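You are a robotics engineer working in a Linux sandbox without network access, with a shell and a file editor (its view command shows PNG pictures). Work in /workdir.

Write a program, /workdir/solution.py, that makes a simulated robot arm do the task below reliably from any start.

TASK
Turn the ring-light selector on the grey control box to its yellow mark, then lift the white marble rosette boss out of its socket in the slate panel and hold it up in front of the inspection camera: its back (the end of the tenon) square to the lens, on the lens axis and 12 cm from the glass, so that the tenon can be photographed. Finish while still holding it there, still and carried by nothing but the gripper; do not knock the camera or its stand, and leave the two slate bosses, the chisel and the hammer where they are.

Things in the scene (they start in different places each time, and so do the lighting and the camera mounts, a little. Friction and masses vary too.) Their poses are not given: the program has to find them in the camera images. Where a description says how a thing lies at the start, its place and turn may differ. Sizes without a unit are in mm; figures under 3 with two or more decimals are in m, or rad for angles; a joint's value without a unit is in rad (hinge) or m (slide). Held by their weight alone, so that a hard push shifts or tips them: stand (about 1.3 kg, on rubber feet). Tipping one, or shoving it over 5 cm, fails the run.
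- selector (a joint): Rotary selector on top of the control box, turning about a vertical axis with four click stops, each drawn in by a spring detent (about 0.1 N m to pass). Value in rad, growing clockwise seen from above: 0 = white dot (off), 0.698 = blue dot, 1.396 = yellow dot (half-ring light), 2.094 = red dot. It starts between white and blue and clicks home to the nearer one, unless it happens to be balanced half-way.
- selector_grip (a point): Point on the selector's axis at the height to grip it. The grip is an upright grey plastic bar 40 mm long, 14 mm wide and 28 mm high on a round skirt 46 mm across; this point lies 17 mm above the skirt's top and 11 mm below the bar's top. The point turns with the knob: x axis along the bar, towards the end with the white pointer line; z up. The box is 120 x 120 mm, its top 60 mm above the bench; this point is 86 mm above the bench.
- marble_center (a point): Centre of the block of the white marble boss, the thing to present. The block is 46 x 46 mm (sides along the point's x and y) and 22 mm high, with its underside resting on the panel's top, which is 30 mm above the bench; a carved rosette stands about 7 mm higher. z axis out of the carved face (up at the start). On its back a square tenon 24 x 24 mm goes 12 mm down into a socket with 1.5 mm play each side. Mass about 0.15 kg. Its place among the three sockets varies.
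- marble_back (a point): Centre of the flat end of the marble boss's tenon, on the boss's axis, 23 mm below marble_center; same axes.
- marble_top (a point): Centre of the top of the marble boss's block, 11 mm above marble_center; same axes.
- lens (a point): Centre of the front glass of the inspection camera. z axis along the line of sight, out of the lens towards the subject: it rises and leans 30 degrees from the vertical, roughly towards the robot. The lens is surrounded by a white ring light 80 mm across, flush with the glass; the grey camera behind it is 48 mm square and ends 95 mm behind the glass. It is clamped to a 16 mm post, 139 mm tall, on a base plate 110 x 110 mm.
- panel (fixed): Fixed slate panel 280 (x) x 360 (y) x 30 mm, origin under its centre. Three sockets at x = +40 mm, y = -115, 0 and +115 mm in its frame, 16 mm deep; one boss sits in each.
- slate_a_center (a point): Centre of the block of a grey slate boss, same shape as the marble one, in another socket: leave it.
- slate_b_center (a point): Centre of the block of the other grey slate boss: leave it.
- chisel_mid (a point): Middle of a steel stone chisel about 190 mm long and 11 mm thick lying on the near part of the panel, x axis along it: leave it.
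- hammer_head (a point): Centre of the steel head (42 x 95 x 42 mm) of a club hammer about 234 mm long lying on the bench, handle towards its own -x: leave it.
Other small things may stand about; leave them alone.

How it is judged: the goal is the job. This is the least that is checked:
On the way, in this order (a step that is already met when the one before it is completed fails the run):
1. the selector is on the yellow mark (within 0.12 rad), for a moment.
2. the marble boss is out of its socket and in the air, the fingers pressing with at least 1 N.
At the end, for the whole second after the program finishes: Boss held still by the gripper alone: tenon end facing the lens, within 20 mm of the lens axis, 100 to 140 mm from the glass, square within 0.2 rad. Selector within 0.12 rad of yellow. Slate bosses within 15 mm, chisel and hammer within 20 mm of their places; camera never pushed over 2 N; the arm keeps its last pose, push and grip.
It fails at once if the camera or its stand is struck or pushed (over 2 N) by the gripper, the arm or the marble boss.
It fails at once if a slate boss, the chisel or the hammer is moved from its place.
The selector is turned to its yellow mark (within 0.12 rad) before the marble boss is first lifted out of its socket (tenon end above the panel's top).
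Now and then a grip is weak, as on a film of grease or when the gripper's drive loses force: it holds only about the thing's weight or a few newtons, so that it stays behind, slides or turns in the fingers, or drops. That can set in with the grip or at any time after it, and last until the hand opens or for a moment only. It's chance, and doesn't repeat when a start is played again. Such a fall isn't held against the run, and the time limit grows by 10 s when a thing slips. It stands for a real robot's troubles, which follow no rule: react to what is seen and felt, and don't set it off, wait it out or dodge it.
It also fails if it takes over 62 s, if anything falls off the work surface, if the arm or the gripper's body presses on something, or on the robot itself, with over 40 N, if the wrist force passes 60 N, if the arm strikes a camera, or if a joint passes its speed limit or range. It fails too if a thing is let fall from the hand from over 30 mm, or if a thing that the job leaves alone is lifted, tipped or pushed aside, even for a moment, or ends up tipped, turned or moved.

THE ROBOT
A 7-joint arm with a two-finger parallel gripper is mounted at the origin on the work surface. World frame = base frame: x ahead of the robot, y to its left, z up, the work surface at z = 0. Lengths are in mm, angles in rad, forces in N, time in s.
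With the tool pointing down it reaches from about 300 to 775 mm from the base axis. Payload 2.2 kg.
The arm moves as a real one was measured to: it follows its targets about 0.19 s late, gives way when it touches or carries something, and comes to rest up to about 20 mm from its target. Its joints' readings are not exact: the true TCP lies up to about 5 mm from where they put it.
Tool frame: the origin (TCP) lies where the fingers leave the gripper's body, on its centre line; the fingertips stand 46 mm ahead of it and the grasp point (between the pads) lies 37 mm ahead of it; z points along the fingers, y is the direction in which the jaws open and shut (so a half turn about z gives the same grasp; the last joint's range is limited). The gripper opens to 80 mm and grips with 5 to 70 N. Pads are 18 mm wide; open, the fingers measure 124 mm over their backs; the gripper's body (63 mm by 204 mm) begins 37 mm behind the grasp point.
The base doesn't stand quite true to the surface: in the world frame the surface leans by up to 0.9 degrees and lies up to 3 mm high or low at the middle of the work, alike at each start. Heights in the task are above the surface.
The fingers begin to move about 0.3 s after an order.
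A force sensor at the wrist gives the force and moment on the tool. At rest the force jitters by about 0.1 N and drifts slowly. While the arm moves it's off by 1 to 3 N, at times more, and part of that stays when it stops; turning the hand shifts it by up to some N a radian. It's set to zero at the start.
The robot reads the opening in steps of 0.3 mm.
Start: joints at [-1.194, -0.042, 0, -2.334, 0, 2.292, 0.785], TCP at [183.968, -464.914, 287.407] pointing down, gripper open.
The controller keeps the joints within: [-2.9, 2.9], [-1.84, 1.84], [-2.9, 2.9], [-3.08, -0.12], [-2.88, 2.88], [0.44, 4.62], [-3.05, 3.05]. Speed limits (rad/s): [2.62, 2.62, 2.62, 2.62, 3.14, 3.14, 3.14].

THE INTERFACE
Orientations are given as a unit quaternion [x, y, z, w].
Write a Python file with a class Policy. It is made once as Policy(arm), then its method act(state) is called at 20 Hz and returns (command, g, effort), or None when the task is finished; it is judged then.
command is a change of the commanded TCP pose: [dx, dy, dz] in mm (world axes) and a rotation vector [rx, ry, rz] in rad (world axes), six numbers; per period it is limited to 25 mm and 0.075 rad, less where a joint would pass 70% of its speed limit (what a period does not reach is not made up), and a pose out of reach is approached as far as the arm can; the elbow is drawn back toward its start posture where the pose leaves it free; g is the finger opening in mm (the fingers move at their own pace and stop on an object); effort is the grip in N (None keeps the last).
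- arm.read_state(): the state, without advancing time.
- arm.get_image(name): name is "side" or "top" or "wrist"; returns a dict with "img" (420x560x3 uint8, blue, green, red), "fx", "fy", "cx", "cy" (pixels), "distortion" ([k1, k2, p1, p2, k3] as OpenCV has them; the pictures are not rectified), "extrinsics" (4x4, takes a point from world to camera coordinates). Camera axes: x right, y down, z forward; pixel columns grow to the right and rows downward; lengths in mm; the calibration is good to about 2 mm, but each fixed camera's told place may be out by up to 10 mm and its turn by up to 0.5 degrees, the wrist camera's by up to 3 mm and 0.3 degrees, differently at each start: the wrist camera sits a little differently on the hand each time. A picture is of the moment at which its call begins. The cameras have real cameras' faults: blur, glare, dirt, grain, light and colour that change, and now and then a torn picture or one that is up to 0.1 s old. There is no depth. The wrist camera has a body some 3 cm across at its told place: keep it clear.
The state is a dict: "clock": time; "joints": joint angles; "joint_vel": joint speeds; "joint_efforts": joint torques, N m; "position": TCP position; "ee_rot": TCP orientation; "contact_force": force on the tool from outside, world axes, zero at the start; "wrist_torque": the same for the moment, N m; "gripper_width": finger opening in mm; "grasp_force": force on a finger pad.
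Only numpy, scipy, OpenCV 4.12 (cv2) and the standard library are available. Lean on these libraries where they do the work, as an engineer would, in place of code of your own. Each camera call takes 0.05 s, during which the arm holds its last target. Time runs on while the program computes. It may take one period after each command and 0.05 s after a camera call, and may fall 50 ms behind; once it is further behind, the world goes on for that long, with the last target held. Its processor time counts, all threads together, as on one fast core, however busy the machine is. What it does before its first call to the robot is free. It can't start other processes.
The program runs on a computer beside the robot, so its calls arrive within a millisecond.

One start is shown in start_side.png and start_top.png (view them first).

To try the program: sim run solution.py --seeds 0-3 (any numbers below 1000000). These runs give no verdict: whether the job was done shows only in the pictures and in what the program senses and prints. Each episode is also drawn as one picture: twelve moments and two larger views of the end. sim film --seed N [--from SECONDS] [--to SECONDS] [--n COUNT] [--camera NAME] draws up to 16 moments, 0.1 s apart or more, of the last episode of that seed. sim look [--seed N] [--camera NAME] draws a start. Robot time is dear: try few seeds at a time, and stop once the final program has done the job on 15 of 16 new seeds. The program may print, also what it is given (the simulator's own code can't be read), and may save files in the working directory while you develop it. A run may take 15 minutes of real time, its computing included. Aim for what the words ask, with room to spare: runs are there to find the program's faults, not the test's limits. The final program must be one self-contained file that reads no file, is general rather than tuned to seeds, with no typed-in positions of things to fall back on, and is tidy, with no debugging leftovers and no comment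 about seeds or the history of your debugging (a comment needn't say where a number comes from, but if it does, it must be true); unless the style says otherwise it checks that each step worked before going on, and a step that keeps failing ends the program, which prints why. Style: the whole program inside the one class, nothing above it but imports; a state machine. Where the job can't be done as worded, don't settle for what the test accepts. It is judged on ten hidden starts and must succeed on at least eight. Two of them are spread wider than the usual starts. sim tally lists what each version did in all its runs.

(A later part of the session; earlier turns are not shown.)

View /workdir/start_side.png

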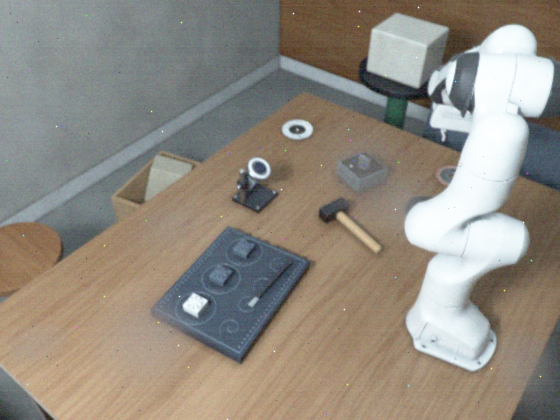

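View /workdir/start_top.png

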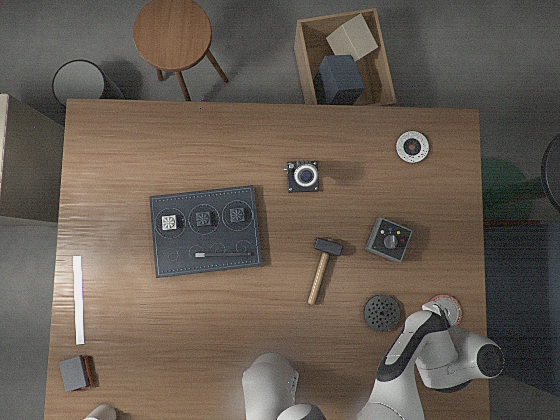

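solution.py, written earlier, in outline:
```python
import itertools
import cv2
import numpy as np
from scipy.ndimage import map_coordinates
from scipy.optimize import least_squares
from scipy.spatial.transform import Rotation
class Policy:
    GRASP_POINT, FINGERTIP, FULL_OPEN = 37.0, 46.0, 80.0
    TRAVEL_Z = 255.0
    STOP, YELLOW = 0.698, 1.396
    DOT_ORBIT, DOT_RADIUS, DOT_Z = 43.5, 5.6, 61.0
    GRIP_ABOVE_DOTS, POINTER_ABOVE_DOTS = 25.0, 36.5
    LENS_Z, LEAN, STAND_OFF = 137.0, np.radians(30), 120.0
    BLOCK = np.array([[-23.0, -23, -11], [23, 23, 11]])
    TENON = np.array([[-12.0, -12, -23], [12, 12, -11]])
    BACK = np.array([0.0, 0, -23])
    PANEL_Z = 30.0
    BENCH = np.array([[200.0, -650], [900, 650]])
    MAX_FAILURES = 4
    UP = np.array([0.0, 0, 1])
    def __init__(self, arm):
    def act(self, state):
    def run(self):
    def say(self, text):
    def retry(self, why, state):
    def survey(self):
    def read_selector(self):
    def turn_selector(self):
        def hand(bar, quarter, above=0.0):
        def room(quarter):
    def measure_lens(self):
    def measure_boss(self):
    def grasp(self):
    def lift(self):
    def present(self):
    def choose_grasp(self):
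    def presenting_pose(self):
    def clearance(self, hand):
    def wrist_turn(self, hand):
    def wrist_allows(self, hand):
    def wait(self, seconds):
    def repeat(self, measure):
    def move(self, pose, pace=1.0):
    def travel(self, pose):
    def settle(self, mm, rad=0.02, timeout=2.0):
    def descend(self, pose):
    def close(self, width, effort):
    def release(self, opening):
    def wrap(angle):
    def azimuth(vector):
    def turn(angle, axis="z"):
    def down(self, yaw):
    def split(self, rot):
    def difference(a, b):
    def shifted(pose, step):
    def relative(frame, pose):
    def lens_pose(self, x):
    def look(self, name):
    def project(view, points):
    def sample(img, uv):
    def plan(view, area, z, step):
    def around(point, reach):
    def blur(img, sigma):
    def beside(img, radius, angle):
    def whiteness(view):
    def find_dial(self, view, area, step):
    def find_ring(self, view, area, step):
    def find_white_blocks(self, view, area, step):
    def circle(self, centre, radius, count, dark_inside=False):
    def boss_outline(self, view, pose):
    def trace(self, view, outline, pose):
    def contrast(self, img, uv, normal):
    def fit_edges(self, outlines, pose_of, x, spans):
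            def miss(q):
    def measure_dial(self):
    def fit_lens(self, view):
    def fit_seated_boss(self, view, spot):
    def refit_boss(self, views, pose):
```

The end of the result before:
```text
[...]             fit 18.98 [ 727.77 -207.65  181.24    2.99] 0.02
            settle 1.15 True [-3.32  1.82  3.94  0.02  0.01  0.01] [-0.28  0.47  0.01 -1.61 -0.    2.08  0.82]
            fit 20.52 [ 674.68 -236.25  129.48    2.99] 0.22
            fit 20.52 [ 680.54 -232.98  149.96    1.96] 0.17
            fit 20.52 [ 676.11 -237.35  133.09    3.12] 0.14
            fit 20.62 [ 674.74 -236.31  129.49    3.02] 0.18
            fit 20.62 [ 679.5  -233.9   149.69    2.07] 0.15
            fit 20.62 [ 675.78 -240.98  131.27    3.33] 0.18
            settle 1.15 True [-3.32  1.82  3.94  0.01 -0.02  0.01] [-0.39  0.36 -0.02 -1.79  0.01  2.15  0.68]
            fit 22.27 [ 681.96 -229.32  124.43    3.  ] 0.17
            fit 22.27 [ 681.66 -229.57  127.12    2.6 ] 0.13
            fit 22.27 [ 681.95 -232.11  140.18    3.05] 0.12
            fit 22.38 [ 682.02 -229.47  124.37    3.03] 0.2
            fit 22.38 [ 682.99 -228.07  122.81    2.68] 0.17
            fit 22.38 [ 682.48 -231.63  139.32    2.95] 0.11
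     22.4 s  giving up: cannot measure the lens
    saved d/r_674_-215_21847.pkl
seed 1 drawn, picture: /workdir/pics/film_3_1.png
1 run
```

```bash
cd /workdir; cat > dl.py <<'E'
import pickle,glob,os,sys,cv2,numpy as np
from scipy.spatial.transform import Rotation
np.set_printoptions(precision=2,suppress=True,linewidth=200)
import solution
def load(k=-1):
    f=k if isinstance(k,str) else sorted(glob.glob('d/r_*'),key=os.path.getmtime)[k]
    return pickle.load(open(f,'rb'))
class Fake:
    def read_state(s): return s.pic[1]
    def get_image(s,n): return s.pic[2]
def pol(pic):
    a=Fake();a.pic=pic;p=solution.Policy(a);p.held,p.boss,p.lens=pic[4:7];p.now=pic[1];p.tcp=(np.array(pic[1]['position']),Rotation.from_quat(pic[1]['ee_rot']).as_matrix());return p
def mont(I,n=3,f='m.png'):
    I=list(I);I+=[I[0]*0]*(-len(I)%n);cv2.imwrite(f,np.vstack([np.hstack(I[i:i+n]) for i in range(0,len(I),n)]))
def dump(L,a,b,k=1):
    for st,g,tr,o in L[::k]:
        if a<=st['clock']<=b: print('%.2f'%st['clock'],g[0].round(0),'e',g[0]-st['position'],(Rotation.from_matrix(g[1])*Rotation.from_quat(st['ee_rot']).inv()).as_rotvec()*100,'tr',tr[:3].round(1),(tr[3:]*100).round(1),'v%.3f'%np.abs(st['joint_vel']).max(),'F',st['contact_force'].round(1),'M%.2f'%st['wrist_torque'][2],'w%.1f f%.1f'%(st['gripper_width'],st['grasp_force']))
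E
python3 -c "
from dl import *
L,P,M=load();mont([p[2]['img'] for p in P[3:]][:9]+[p[2]['img'] for p in P[12::2]]);dump(L,2.6,13.4,2)"
```

View /workdir/m.png

```text
2.67 [ 473. -272.  244.] e [  9.93  -2.69 -10.4 ] [-1.13  0.36  5.5 ] tr [0. 0. 0.] [0. 0. 0.] v0.162 F [1.4 4.6 0.5] M0.08 w79.9 f0.0
2.77 [ 473. -272.  219.] e [  6.39  -4.64 -34.19] [-1.24  0.35  3.67] tr [0. 0. 0.] [0. 0. 0.] v0.069 F [0.5 4.6 1.2] M0.08 w79.9 f0.0
2.88 [ 473. -272.  199.] e [  4.9   -5.02 -49.4 ] [-1.16  0.28  2.88] tr [0. 0. 0.] [0. 0. 0.] v0.215 F [0.3 5.4 1.3] M0.08 w79.9 f0.0
2.98 [ 473. -272.  196.] e [  3.16  -3.58 -38.9 ] [-0.95  0.49  2.28] tr [0. 0. 0.] [0. 0. 0.] v0.423 F [-0.4  4.5  1. ] M0.07 w79.9 f0.0
3.08 [ 473. -272.  196.] e [  2.76  -2.38 -18.65] [-1.3   0.26  1.87] tr [0. 0. 0.] [0. 0. 0.] v0.417 F [ 0.3  3.9 -1.2] M0.08 w79.9 f0.0
3.17 [ 473. -272.  196.] e [ 2.95 -1.8  -2.25] [-2.   -0.26  1.85] tr [0. 0. 0.] [0. 0. 0.] v0.254 F [ 0.9  4.  -1.3] M0.07 w79.9 f0.0
3.27 [ 473. -272.  196.] e [ 3.22 -1.66  5.21] [-2.33 -0.55  1.94] tr [0. 0. 0.] [0. 0. 0.] v0.071 F [ 0.9  4.5 -1.3] M0.08 w79.9 f0.0
3.38 [ 473. -272.  196.] e [ 3.   -1.7   5.96] [-2.2  -0.58  1.88] tr [ 0.8 -0.4  1.6] [-0.6 -0.2  0.5] v0.067 F [0.3 4.6 0.2] M0.08 w79.9 f0.0
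3.48 [ 473. -272.  196.] e [ 2.41 -1.9   5.84] [-1.99 -0.49  1.76] tr [ 1.5 -0.9  3.1] [-1.1 -0.3  1. ] v0.073 F [0.8 4.6 0.2] M0.08 w79.9 f0.0
3.58 [ 473. -272.  196.] e [ 1.52 -1.95  5.42] [-1.72 -0.33  1.63] tr [ 1.9 -1.4  4.5] [-1.6 -0.4  1.4] v0.077 F [ 0.9  4.7 -0.2] M0.08 w79.9 f0.0
3.67 [ 473. -272.  196.] e [ 0.47 -1.62  4.66] [-1.33 -0.19  1.39] tr [ 2.1 -1.9  5.8] [-2.  -0.4  1.8] v0.073 F [ 0.3  4.5 -0.3] M0.08 w79.9 f0.0
3.77 [ 473. -272.  196.] e [-0.41 -1.1   3.65] [-0.9  -0.1   1.13] tr [ 2.1 -2.2  6.8] [-2.2 -0.5  2.1] v0.068 F [ 0.6  5.1 -0.3] M0.09 w79.9 f0.0
3.88 [ 473. -272.  196.] e [-0.94 -0.57  2.5 ] [-0.51 -0.02  0.85] tr [ 1.9 -2.4  7.5] [-2.4 -0.5  2.3] v0.064 F [ 0.4  5.1 -0.3] M0.07 w79.9 f0.0
3.98 [ 473. -272.  196.] e [-1.13 -0.12  1.37] [-0.2   0.06  0.57] tr [ 1.6 -2.4  8. ] [-2.4 -0.5  2.5] v0.059 F [ 0.1  4.8 -0.4] M0.08 w79.9 f0.0
4.08 [ 473. -272.  196.] e [-1.17  0.3   0.4 ] [0.04 0.13 0.32] tr [ 1.3 -2.4  8.1] [-2.4 -0.4  2.6] v0.055 F [ 0.4  5.  -0.4] M0.09 w79.9 f0.0
4.17 [ 473. -272.  196.] e [-1.17  0.65 -0.29] [0.23 0.16 0.1 ] tr [ 1.  -2.2  8.1] [-2.4 -0.4  2.6] v0.052 F [ 0.6  4.7 -0. ] M0.07 w79.9 f0.0
4.28 [ 473. -272.  196.] e [-1.12  0.89 -0.63] [ 0.37  0.15 -0.06] tr [ 0.7 -2.   8. ] [-2.3 -0.4  2.6] v0.049 F [ 0.5  4.7 -0.3] M0.09 w79.9 f0.0
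4.38 [ 473. -272.  196.] e [-1.05  1.04 -0.68] [ 0.48  0.1  -0.19] tr [ 0.4 -1.8  7.8] [-2.2 -0.3  2.6] v0.046 F [ 0.4  4.9 -0.1] M0.08 w79.9 f0.0
4.47 [ 473. -272.  196.] e [-0.99  1.12 -0.61] [ 0.56  0.03 -0.28] tr [ 0.1 -1.5  7.6] [-2.1 -0.3  2.5] v0.043 F [ 0.2  4.6 -0.2] M0.07 w79.9 f0.0
4.58 [ 473. -272.  196.] e [-0.94  1.17 -0.53] [ 0.64 -0.03 -0.33] tr [-0.1 -1.2  7.5] [-1.9 -0.3  2.4] v0.040 F [ 0.7  4.6 -0.3] M0.09 w79.9 f0.0
4.67 [ 473. -272.  196.] e [-0.9   1.22 -0.48] [ 0.72 -0.08 -0.37] tr [-0.4 -0.8  7.3] [-1.7 -0.3  2.3] v0.037 F [ 0.2  4.4 -0.4] M0.06 w79.9 f0.0
4.78 [ 473. -272.  196.] e [-0.86  1.25 -0.42] [ 0.79 -0.14 -0.4 ] tr [-0.6 -0.5  7.2] [-1.5 -0.4  2.2] v0.035 F [0.3 4.9 0.1] M0.08 w79.9 f0.0
4.88 [ 473. -272.  196.] e [-0.82  1.29 -0.37] [ 0.85 -0.19 -0.43] tr [-0.8 -0.2  7.1] [-1.3 -0.4  2.1] v0.033 F [0.6 4.8 0.1] M0.07 w79.9 f0.0
4.97 [ 473. -272.  196.] e [-0.79  1.33 -0.33] [ 0.91 -0.23 -0.45] tr [-1.   0.1  7. ] [-1.1 -0.5  2. ] v0.031 F [0.4 4.4 0. ] M0.07 w79.9 f0.0
5.08 [ 473. -272.  196.] e [-0.75  1.38 -0.29] [ 0.97 -0.27 -0.47] tr [-1.2  0.5  7. ] [-0.8 -0.5  1.9] v0.027 F [ 0.4  4.7 -0. ] M0.07 w79.9 f0.0
5.17 [ 473. -272.  196.] e [-0.7   1.45 -0.26] [ 1.02 -0.3  -0.48] tr [-1.4  0.9  6.9] [-0.6 -0.6  1.8] v0.026 F [0.4 4.7 0.2] M0.08 w79.9 f0.0
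5.28 [ 473. -272.  196.] e [-0.74  1.36 -0.23] [ 0.92 -0.27 -0.43] tr [-1.6  1.2  6.8] [-0.3 -0.7  1.6] v0.038 F [0.8 4.8 0.3] M0.07 w79.9 f0.0
5.42 [ 476. -279.  184.] e [  1.96  -5.58 -11.86] [ 0.63 -0.12  0.41] tr [-1.6  1.2  6.8] [-0.3 -0.7  1.6] v0.040 F [ 0.5  4.5 -0. ] M0.07 w79.9 f0.0
5.53 [ 480. -289.  165.] e [  6.6  -16.24 -30.76] [ 0.55 -0.08  1.49] tr [-1.6  1.2  6.8] [-0.3 -0.7  1.6] v0.044 F [0.9 4.8 0.5] M0.07 w79.9 f0.0
5.62 [ 481. -291.  162.] e [  8.3  -16.05 -31.85] [ 0.61 -0.09  1.13] tr [-1.6  1.2  6.8] [-0.3 -0.7  1.6] v0.153 F [0.1 5.5 1.4] M0.08 w79.9 f0.0
5.72 [ 481. -291.  162.] e [  9.5  -11.33 -23.05] [0.67 0.03 0.42] tr [-1.6  1.2  6.8] [-0.3 -0.7  1.6] v0.271 F [0.2 5.  0.1] M0.08 w77.7 f0.0
5.83 [ 481. -291.  162.] e [ 10.2   -7.12 -12.34] [ 0.42 -0.31  0.12] tr [-1.6  1.2  6.8] [-0.3 -0.7  1.6] v0.239 F [ 0.   4.4 -0.7] M0.08 w69.2 f0.0
5.92 [ 481. -291.  162.] e [ 9.75 -4.99 -5.6 ] [ 0.17 -0.6  -0.  ] tr [-1.6  1.2  6.8] [-0.3 -0.7  1.6] v0.127 F [-0.2  5.  -1.2] M0.09 w59.4 f0.0
6.03 [ 481. -291.  162.] e [ 8.73 -4.24 -3.58] [ 0.08 -0.66 -0.08] tr [0.8 0.1 5.8] [-0.3 -0.9  1.6] v0.036 F [ 0.4  4.4 -0.6] M0.08 w49.3 f0.0
6.12 [ 481. -291.  162.] e [ 7.64 -3.78 -4.29] [ 0.19 -0.47 -0.15] tr [ 2.8 -0.9  4.8] [-0.2 -1.   1.6] v0.033 F [ 0.5  4.9 -0.3] M0.08 w41.6 f0.0
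6.22 [ 481. -291.  162.] e [ 6.17 -3.28 -5.44] [ 0.32 -0.18 -0.17] tr [ 4.5 -1.8  3.4] [-0.2 -1.1  1.5] v0.042 F [0.2 5.3 0.3] M0.08 w40.1 f0.0
6.33 [ 481. -291.  162.] e [ 4.51 -2.67 -5.88] [ 0.37  0.07 -0.16] tr [ 5.8 -2.5  1.9] [-0.1 -1.1  1.5] v0.055 F [ 0.1  4.8 -0.2] M0.08 w40.1 f0.0
6.42 [ 481. -291.  162.] e [ 2.95 -1.97 -5.19] [ 0.32  0.17 -0.13] tr [ 6.7 -3.1  0.5] [ 0.  -1.   1.5] v0.062 F [0.8 5.2 0.4] M0.08 w40.1 f0.0
6.53 [ 481. -291.  162.] e [ 1.64 -1.27 -3.68] [ 0.2   0.15 -0.1 ] tr [ 7.2 -3.5 -0.5] [ 0.1 -1.   1.4] v0.071 F [0.9 4.3 0.1] M0.07 w40.1 f0.0
6.62 [ 481. -291.  162.] e [ 0.62 -0.59 -1.85] [ 0.06  0.06 -0.06] tr [ 7.4 -3.7 -1.1] [ 0.1 -1.   1.4] v0.066 F [0.8 4.9 0.2] M0.07 w40.1 f0.0
6.72 [ 481. -291.  162.] e [-0.11 -0.01 -0.2 ] [-0.06 -0.05 -0.03] tr [ 7.4 -3.7 -1.3] [ 0.1 -1.   1.4] v0.050 F [0.4 4.2 0.5] M0.08 w40.1 f0.0
6.83 [ 481. -291.  162.] e [-0.62  0.42  0.92] [-0.13 -0.12 -0.01] tr [ 7.3 -3.6 -1.1] [ 0.1 -1.   1.4] v0.030 F [0.4 4.9 0.1] M0.09 w40.1 f0.0
6.92 [ 481. -291.  162.] e [-0.92  0.66  1.46] [-0.16 -0.15  0.01] tr [ 7.1 -3.5 -0.8] [ 0.  -1.   1.4] v0.015 F [ 0.6  5.  -0. ] M0.08 w40.1 f0.0
7.03 [ 481. -291.  162.] e [-1.06  0.7   1.48] [-0.15 -0.14  0.01] tr [ 6.8 -3.3 -0.4] [-0.  -1.1  1.4] v0.015 F [0.5 4.9 0.3] M0.08 w40.1 f0.0
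7.12 [ 481. -291.  162.] e [-1.14  0.71  1.43] [-0.14 -0.14  0.01] tr [ 6.5 -3.1 -0. ] [-0.1 -1.1  1.4] v0.015 F [0.7 4.8 0.4] M0.08 w40.1 f0.0
7.22 [ 481. -291.  162.] e [-1.17  0.66  1.45] [-0.13 -0.14  0.  ] tr [ 6.2 -2.9  0.4] [-0.1 -1.1  1.4] v0.015 F [0.7 4.5 0.1] M0.07 w40.1 f0.0
7.33 [ 481. -291.  162.] e [-1.2   0.63  1.45] [-0.12 -0.14  0.  ] tr [ 5.9 -2.8  0.7] [-0.1 -1.2  1.4] v0.013 F [0.7 4.6 0.2] M0.08 w40.1 f0.0
7.42 [ 481. -291.  162.] e [-1.23  0.64  1.44] [-0.11 -0.13 -0.  ] tr [ 5.6 -2.6  1.1] [-0.1 -1.2  1.4] v0.013 F [0.3 4.5 0. ] M0.08 w40.1 f0.0
7.53 [ 481. -291.  162.] e [-1.27  0.67  1.43] [-0.09 -0.11 -0.01] tr [ 5.3 -2.4  1.5] [-0.2 -1.2  1.4] v0.012 F [ 0.3  4.7 -0. ] M0.07 w40.1 f0.0
7.62 [ 481. -291.  162.] e [-1.29  0.71  1.42] [-0.08 -0.09 -0.01] tr [ 4.9 -2.2  1.9] [-0.2 -1.3  1.4] v0.012 F [ 0.6  4.9 -0. ] M0.07 w40.1 f0.0
7.72 [ 481. -291.  162.] e [-1.32  0.75  1.41] [-0.06 -0.07 -0.01] tr [ 4.6 -2.   2.2] [-0.2 -1.3  1.4] v0.010 F [0.7 4.6 0.1] M0.08 w40.1 f0.0
7.83 [ 481. -291.  162.] e [-1.31  0.79  1.4 ] [-0.06 -0.06 -0.  ] tr [ 4.2 -1.8  2.6] [-0.2 -1.3  1.4] v0.010 F [0.6 4.9 0.4] M0.07 w40.1 f0.0
7.92 [ 481. -291.  162.] e [-1.33  0.79  1.41] [-0.05 -0.05 -0.01] tr [ 3.9 -1.6  3. ] [-0.2 -1.3  1.4] v0.011 F [0.4 4.6 0.2] M0.08 w40.1 f0.0
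8.07 [ 481. -291.  160.] e [-1.34  0.82 -0.98] [-0.05 -0.05 -0.02] tr [ 3.9 -1.6  3. ] [-0.2 -1.3  1.4] v0.010 F [0.6 4.6 0.4] M0.07 w40.1 f0.0
8.18 [ 481. -291.  153.] e [-1.33  0.91 -7.54] [-0.04 -0.04 -0.04] tr [ 3.9 -1.6  3. ] [-0.2 -1.3  1.4] v0.008 F [0.6 4.8 0.5] M0.08 w40.1 f0.0
8.28 [ 481. -291.  144.] e [ -1.46   1.05 -16.5 ] [ 0.01  0.02 -0.08] tr [ 3.9 -1.6  3. ] [-0.2 -1.3  1.4] v0.024 F [0.1 4.6 0.4] M0.07 w40.1 f0.0
8.38 [ 481. -291.  135.] e [ -1.8    1.27 -23.97] [ 0.12  0.21 -0.1 ] tr [ 3.9 -1.6  3. ] [-0.2 -1.3  1.4] v0.093 F [0.2 4.5 1.5] M0.07 w40.1 f0.0
8.47 [ 481. -291.  129.] e [ -2.06   1.28 -25.25] [ 0.16  0.35 -0.14] tr [ 3.9 -1.6  3. ] [-0.2 -1.3  1.4] v0.159 F [0.9 4.8 0.1] M0.08 w40.1 f0.0
8.57 [ 481. -291.  126.] e [ -1.93   1.04 -19.12] [ 0.09  0.36 -0.16] tr [ 3.9 -1.6  3. ] [-0.2 -1.3  1.4] v0.195 F [ 1.   4.7 -0.4] M0.07 w40.1 f0.0
8.68 [ 481. -291.  126.] e [ -1.4    0.65 -10.01] [-0.04  0.24 -0.15] tr [ 3.9 -1.6  3. ] [-0.2 -1.3  1.4] v0.170 F [ 0.2  4.4 -0.9] M0.06 w40.1 f0.0
8.78 [ 481. -291.  126.] e [-0.79  0.31 -3.48] [-0.17  0.09 -0.13] tr [ 3.9 -1.6  3. ] [-0.2 -1.3  1.4] v0.092 F [ 0.6  4.7 -0.7] M0.08 w40.1 f0.0
8.88 [ 481. -291.  126.] e [-0.46  0.23 -0.88] [-0.21  0.01 -0.12] tr [ 3.9 -1.6  3. ] [-0.2 -1.3  1.4] v0.018 F [0.2 4.5 0. ] M0.09 w40.1 f0.0
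8.97 [ 481. -291.  126.] e [-0.54  0.32 -0.8 ] [-0.17  0.07 -0.1 ] tr [ 3.9 -1.6  3. ] [-0.2 -1.3  1.4] v0.006 F [ 0.   4.7 -0.1] M0.07 w40.1 f0.0
9.07 [ 481. -291.  126.] e [-0.64  0.3  -0.84] [-0.15  0.1  -0.08] tr [ 3.9 -1.6  3. ] [-0.2 -1.3  1.4] v0.007 F [0.3 4.4 0.1] M0.06 w40.1 f0.0
9.18 [ 481. -291.  126.] e [-0.68  0.27 -0.84] [-0.14  0.11 -0.06] tr [ 3.9 -1.6  3. ] [-0.2 -1.3  1.4] v0.006 F [0.6 4.4 0.2] M0.08 w40.1 f0.0
9.28 [ 481. -291.  126.] e [-0.7   0.25 -0.84] [-0.14  0.12 -0.05] tr [ 3.9 -1.6  3. ] [-0.2 -1.3  1.4] v0.006 F [0.3 4.6 0.1] M0.07 w40.1 f0.0
9.38 [ 481. -291.  126.] e [-0.71  0.24 -0.85] [-0.14  0.12 -0.04] tr [ 3.9 -1.6  3. ] [-0.2 -1.3  1.4] v0.006 F [0.3 4.1 0.3] M0.07 w34.0 f0.0
9.47 [ 481. -291.  126.] e [-0.7   0.25 -0.84] [-0.14  0.11 -0.04] tr [ 3.9 -1.6  3. ] [-0.2 -1.3  1.4] v0.005 F [0.5 4.5 0.4] M0.07 w24.2 f0.0
9.57 [ 481. -291.  126.] e [-1.16  1.38 -1.05] [0.15 0.48 0.03] tr [ 3.9 -1.6  3. ] [-0.2 -1.3  1.4] v0.166 F [ 5.4  1.  -3.2] M0.11 w14.4 f2.8
9.68 [ 481. -291.  126.] e [-1.41  1.76 -1.08] [0.2  0.65 0.04] tr [ 3.9 -1.6  3. ] [-0.2 -1.3  1.4] v0.007 F [-2.6  5.7  4.1] M0.10 w13.8 f29.9
9.78 [ 481. -291.  126.] e [-1.41  1.76 -1.08] [0.2  0.65 0.03] tr [ 3.9 -1.6  3. ] [-0.2 -1.3  1.4] v0.001 F [-2.7  6.1  3.5] M0.10 w13.8 f29.8
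9.88 [ 481. -291.  126.] e [-1.4   1.78 -1.07] [ 0.2   0.65 -0.53] tr [ 3.9 -1.6  3. ] [-0.2 -1.3  1.4] v0.001 F [-2.6  6.2  2.9] M0.09 w13.8 f29.8
9.97 [ 481. -291.  126.] e [-1.4   1.77 -1.07] [ 0.21  0.64 -2.19] tr [ 3.9 -1.6  3. ] [-0.2 -1.3  1.4] v0.005 F [-2.6  6.3  2.8] M0.08 w13.8 f29.8
10.07 [ 481. -291.  126.] e [-1.39  1.79 -1.07] [ 0.19  0.66 -4.78] tr [ 3.9 -1.6  3. ] [-0.2 -1.3  1.4] v0.034 F [-2.3  6.1  3.3] M0.10 w13.8 f29.9
10.18 [ 481. -291.  126.] e [-1.32  1.87 -1.05] [ 0.06  0.74 -8.  ] tr [ 3.9 -1.6  3. ] [-0.2 -1.3  1.4] v0.073 F [-2.3  6.7  4.1] M0.10 w13.8 f29.9
10.28 [ 481. -291.  126.] e [-1.26  1.97 -1.03] [ -0.14   0.88 -11.58] tr [ 3.9 -1.6  3. ] [-0.2 -1.3  1.4] v0.093 F [-2.4  6.5  4.7] M0.13 w13.8 f29.9
10.38 [ 481. -291.  126.] e [-1.25  1.99 -1.03] [ -0.22   0.95 -14.37] tr [ 3.9 -1.6  3. ] [-0.2 -1.3  1.4] v0.272 F [-3.   7.3  5.4] M0.15 w13.8 f29.9
10.47 [ 481. -291.  126.] e [-1.27  1.95 -1.04] [ -0.21   0.95 -16.41] tr [ 3.9 -1.6  3. ] [-0.2 -1.3  1.4] v0.379 F [-3.8  7.9  5.7] M0.18 w13.8 f29.9
10.57 [ 481. -291.  126.] e [-1.28  1.87 -1.07] [ -0.17   0.94 -17.89] tr [ 3.9 -1.6  3. ] [-0.2 -1.3  1.4] v0.454 F [-4.5  7.9  5.5] M0.20 w13.8 f29.9
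10.68 [ 481. -291.  126.] e [-1.27  1.78 -1.08] [ -0.15   0.92 -18.84] tr [ 3.9 -1.6  3. ] [-0.2 -1.3  1.4] v0.509 F [-4.9  7.5  6. ] M0.20 w13.8 f29.9
10.78 [ 481. -291.  126.] e [-1.25  1.69 -1.09] [ -0.12   0.9  -19.24] tr [ 3.9 -1.6  3. ] [-0.2 -1.3  1.4] v0.549 F [-5.   8.3  6.1] M0.19 w13.8 f29.9
10.88 [ 481. -291.  126.] e [-1.24  1.57 -1.09] [ -0.1    0.89 -19.08] tr [ 3.9 -1.6  3. ] [-0.2 -1.3  1.4] v0.572 F [-4.5  7.7  6.1] M0.14 w13.8 f29.9
10.97 [ 481. -291.  126.] e [-1.24  1.46 -1.1 ] [ -0.09   0.88 -18.34] tr [ 3.9 -1.6  3. ] [-0.2 -1.3  1.4] v0.575 F [-3.8  7.5  6.8] M0.10 w13.8 f29.9
11.07 [ 481. -291.  126.] e [-1.23  1.36 -1.11] [ -0.07   0.87 -17.11] tr [ 3.9 -1.6  3. ] [-0.2 -1.3  1.4] v0.556 F [-4.7  7.4  6.5] M0.03 w13.8 f29.9
11.18 [ 481. -291.  126.] e [-1.22  1.23 -1.12] [ -0.06   0.86 -15.45] tr [ 3.9 -1.6  3. ] [-0.2 -1.3  1.4] v0.515 F [-3.8  6.9  5.4] M-0.00 w13.8 f29.9
11.28 [ 481. -291.  126.] e [-1.21  1.15 -1.15] [ -0.04   0.85 -13.48] tr [ 3.9 -1.6  3. ] [-0.2 -1.3  1.4] v0.454 F [-3.   6.9  4. ] M-0.02 w13.8 f29.9
11.38 [ 481. -291.  126.] e [-1.22  1.05 -1.17] [ -0.02   0.83 -11.27] tr [ 3.9 -1.6  3. ] [-0.2 -1.3  1.4] v0.381 F [-1.7  6.4  3.3] M-0.01 w13.8 f29.9
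11.47 [ 481. -291.  126.] e [-1.24  0.97 -1.19] [-0.01  0.82 -8.87] tr [ 3.9 -1.6  3. ] [-0.2 -1.3  1.4] v0.297 F [-1.7  5.3  2. ] M0.00 w13.8 f29.9
11.57 [ 481. -291.  126.] e [-1.24  0.93 -1.19] [ 0.01  0.8  -6.48] tr [ 3.9 -1.6  3. ] [-0.2 -1.3  1.4] v0.205 F [-1.8  5.6  2. ] M0.02 w13.8 f29.9
11.68 [ 481. -291.  126.] e [-1.24  0.92 -1.18] [ 0.    0.8  -4.95] tr [ 3.9 -1.6  3. ] [-0.2 -1.3  1.4] v0.105 F [-1.9  5.4  2.1] M0.03 w13.8 f29.9
11.78 [ 481. -291.  126.] e [-1.24  0.93 -1.18] [-0.    0.8  -4.24] tr [ 3.9 -1.6  3. ] [-0.2 -1.3  1.4] v0.046 F [-1.8  6.2  2.1] M0.03 w13.8 f29.9
11.88 [ 481. -291.  126.] e [-1.25  0.91 -1.18] [-0.    0.8  -3.94] tr [ 3.9 -1.6  3. ] [-0.2 -1.3  1.4] v0.022 F [-1.9  5.9  2.3] M0.03 w13.8 f29.9
11.97 [ 481. -291.  126.] e [-1.24  0.92 -1.18] [-0.    0.8  -3.77] tr [ 3.9 -1.6  3. ] [-0.2 -1.1  0.4] v0.011 F [-2.   5.8  2.3] M0.04 w13.8 f29.9
12.07 [ 481. -291.  126.] e [-1.24  0.91 -1.17] [-0.    0.8  -3.51] tr [ 3.9 -1.6  3. ] [-0.2 -0.9 -0.5] v0.053 F [-1.7  6.   2.2] M0.04 w13.8 f29.9
12.18 [ 481. -291.  126.] e [-1.25  0.91 -1.18] [-0.01  0.8  -2.81] tr [ 3.9 -1.6  3. ] [-0.2 -0.7 -1.3] v0.082 F [-2.   6.3  2.4] M0.05 w13.8 f29.9
12.28 [ 481. -291.  126.] e [-1.25  0.9  -1.18] [-0.01  0.8  -1.94] tr [ 3.9 -1.6  3. ] [-0.2 -0.5 -1.9] v0.087 F [-1.9  6.6  2.7] M0.06 w13.8 f29.9
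12.38 [ 481. -291.  126.] e [-1.26  0.89 -1.18] [-0.01  0.8  -1.12] tr [ 3.9 -1.6  3. ] [-0.3 -0.3 -2.2] v0.076 F [-2.1  6.3  2.7] M0.06 w13.8 f29.9
12.47 [ 481. -291.  126.] e [-1.26  0.89 -1.19] [-0.02  0.8  -0.43] tr [ 3.9 -1.6  3. ] [-0.3 -0.1 -2.4] v0.059 F [-2.2  6.6  3.3] M0.07 w13.8 f29.9
12.57 [ 481. -291.  126.] e [-1.27  0.89 -1.19] [-0.02  0.8   0.08] tr [ 3.9 -1.6  3. ] [-0.3  0.1 -2.4] v0.042 F [-2.1  6.9  3.6] M0.08 w13.8 f29.9
12.68 [ 481. -291.  126.] e [-1.28  0.86 -1.18] [-0.02  0.8   0.41] tr [ 3.9 -1.6  3. ] [-0.3  0.3 -2.3] v0.025 F [-2.1  7.   3.7] M0.07 w13.8 f29.9
12.78 [ 481. -291.  126.] e [-1.27  0.86 -1.18] [-0.02  0.8   0.59] tr [ 3.9 -1.6  3. ] [-0.3  0.3 -2.3] v0.012 F [-2.4  6.6  3.3] M0.08 w13.8 f29.9
12.88 [ 481. -291.  126.] e [-1.26  0.84 -1.16] [-0.03  0.79  0.69] tr [ 3.9 -1.6  3. ] [-0.3  0.3 -2.3] v0.006 F [-2.3  6.5  3.2] M0.07 w13.8 f29.9
12.97 [ 481. -291.  126.] e [-1.27  0.84 -1.17] [-0.03  0.8   0.75] tr [ 3.9 -1.6  3. ] [-0.3  0.3 -2.3] v0.005 F [-2.3  6.   3.2] M0.08 w13.8 f29.9
13.07 [ 481. -291.  126.] e [-1.34  0.66 -1.11] [-0.05  0.78  0.8 ] tr [ 3.9 -1.6  3. ] [-0.3  0.3 -2.3] v0.014 F [0.9 3.7 0.4] M0.05 w16.2 f0.0
13.18 [ 481. -291.  126.] e [-1.33  0.68 -1.12] [-0.05  0.77  0.89] tr [ 3.9 -1.6  3. ] [-0.3  0.3 -2.3] v0.010 F [1.  3.  0.3] M0.04 w24.8 f0.0
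13.28 [ 481. -291.  129.] e [-1.32  0.69  1.91] [-0.02  0.75  0.93] tr [ 3.9 -1.6  3. ] [-0.3  0.3 -2.3] v0.012 F [1.  2.8 0.3] M0.06 w34.6 f0.0
13.38 [ 481. -291.  149.] e [-1.31  0.7  21.38] [0.03 0.72 0.95] tr [ 3.9 -1.6  3. ] [-0.3  0.3 -2.3] v0.013 F [1.2 3.  0.4] M0.05 w39.5 f0.0
```

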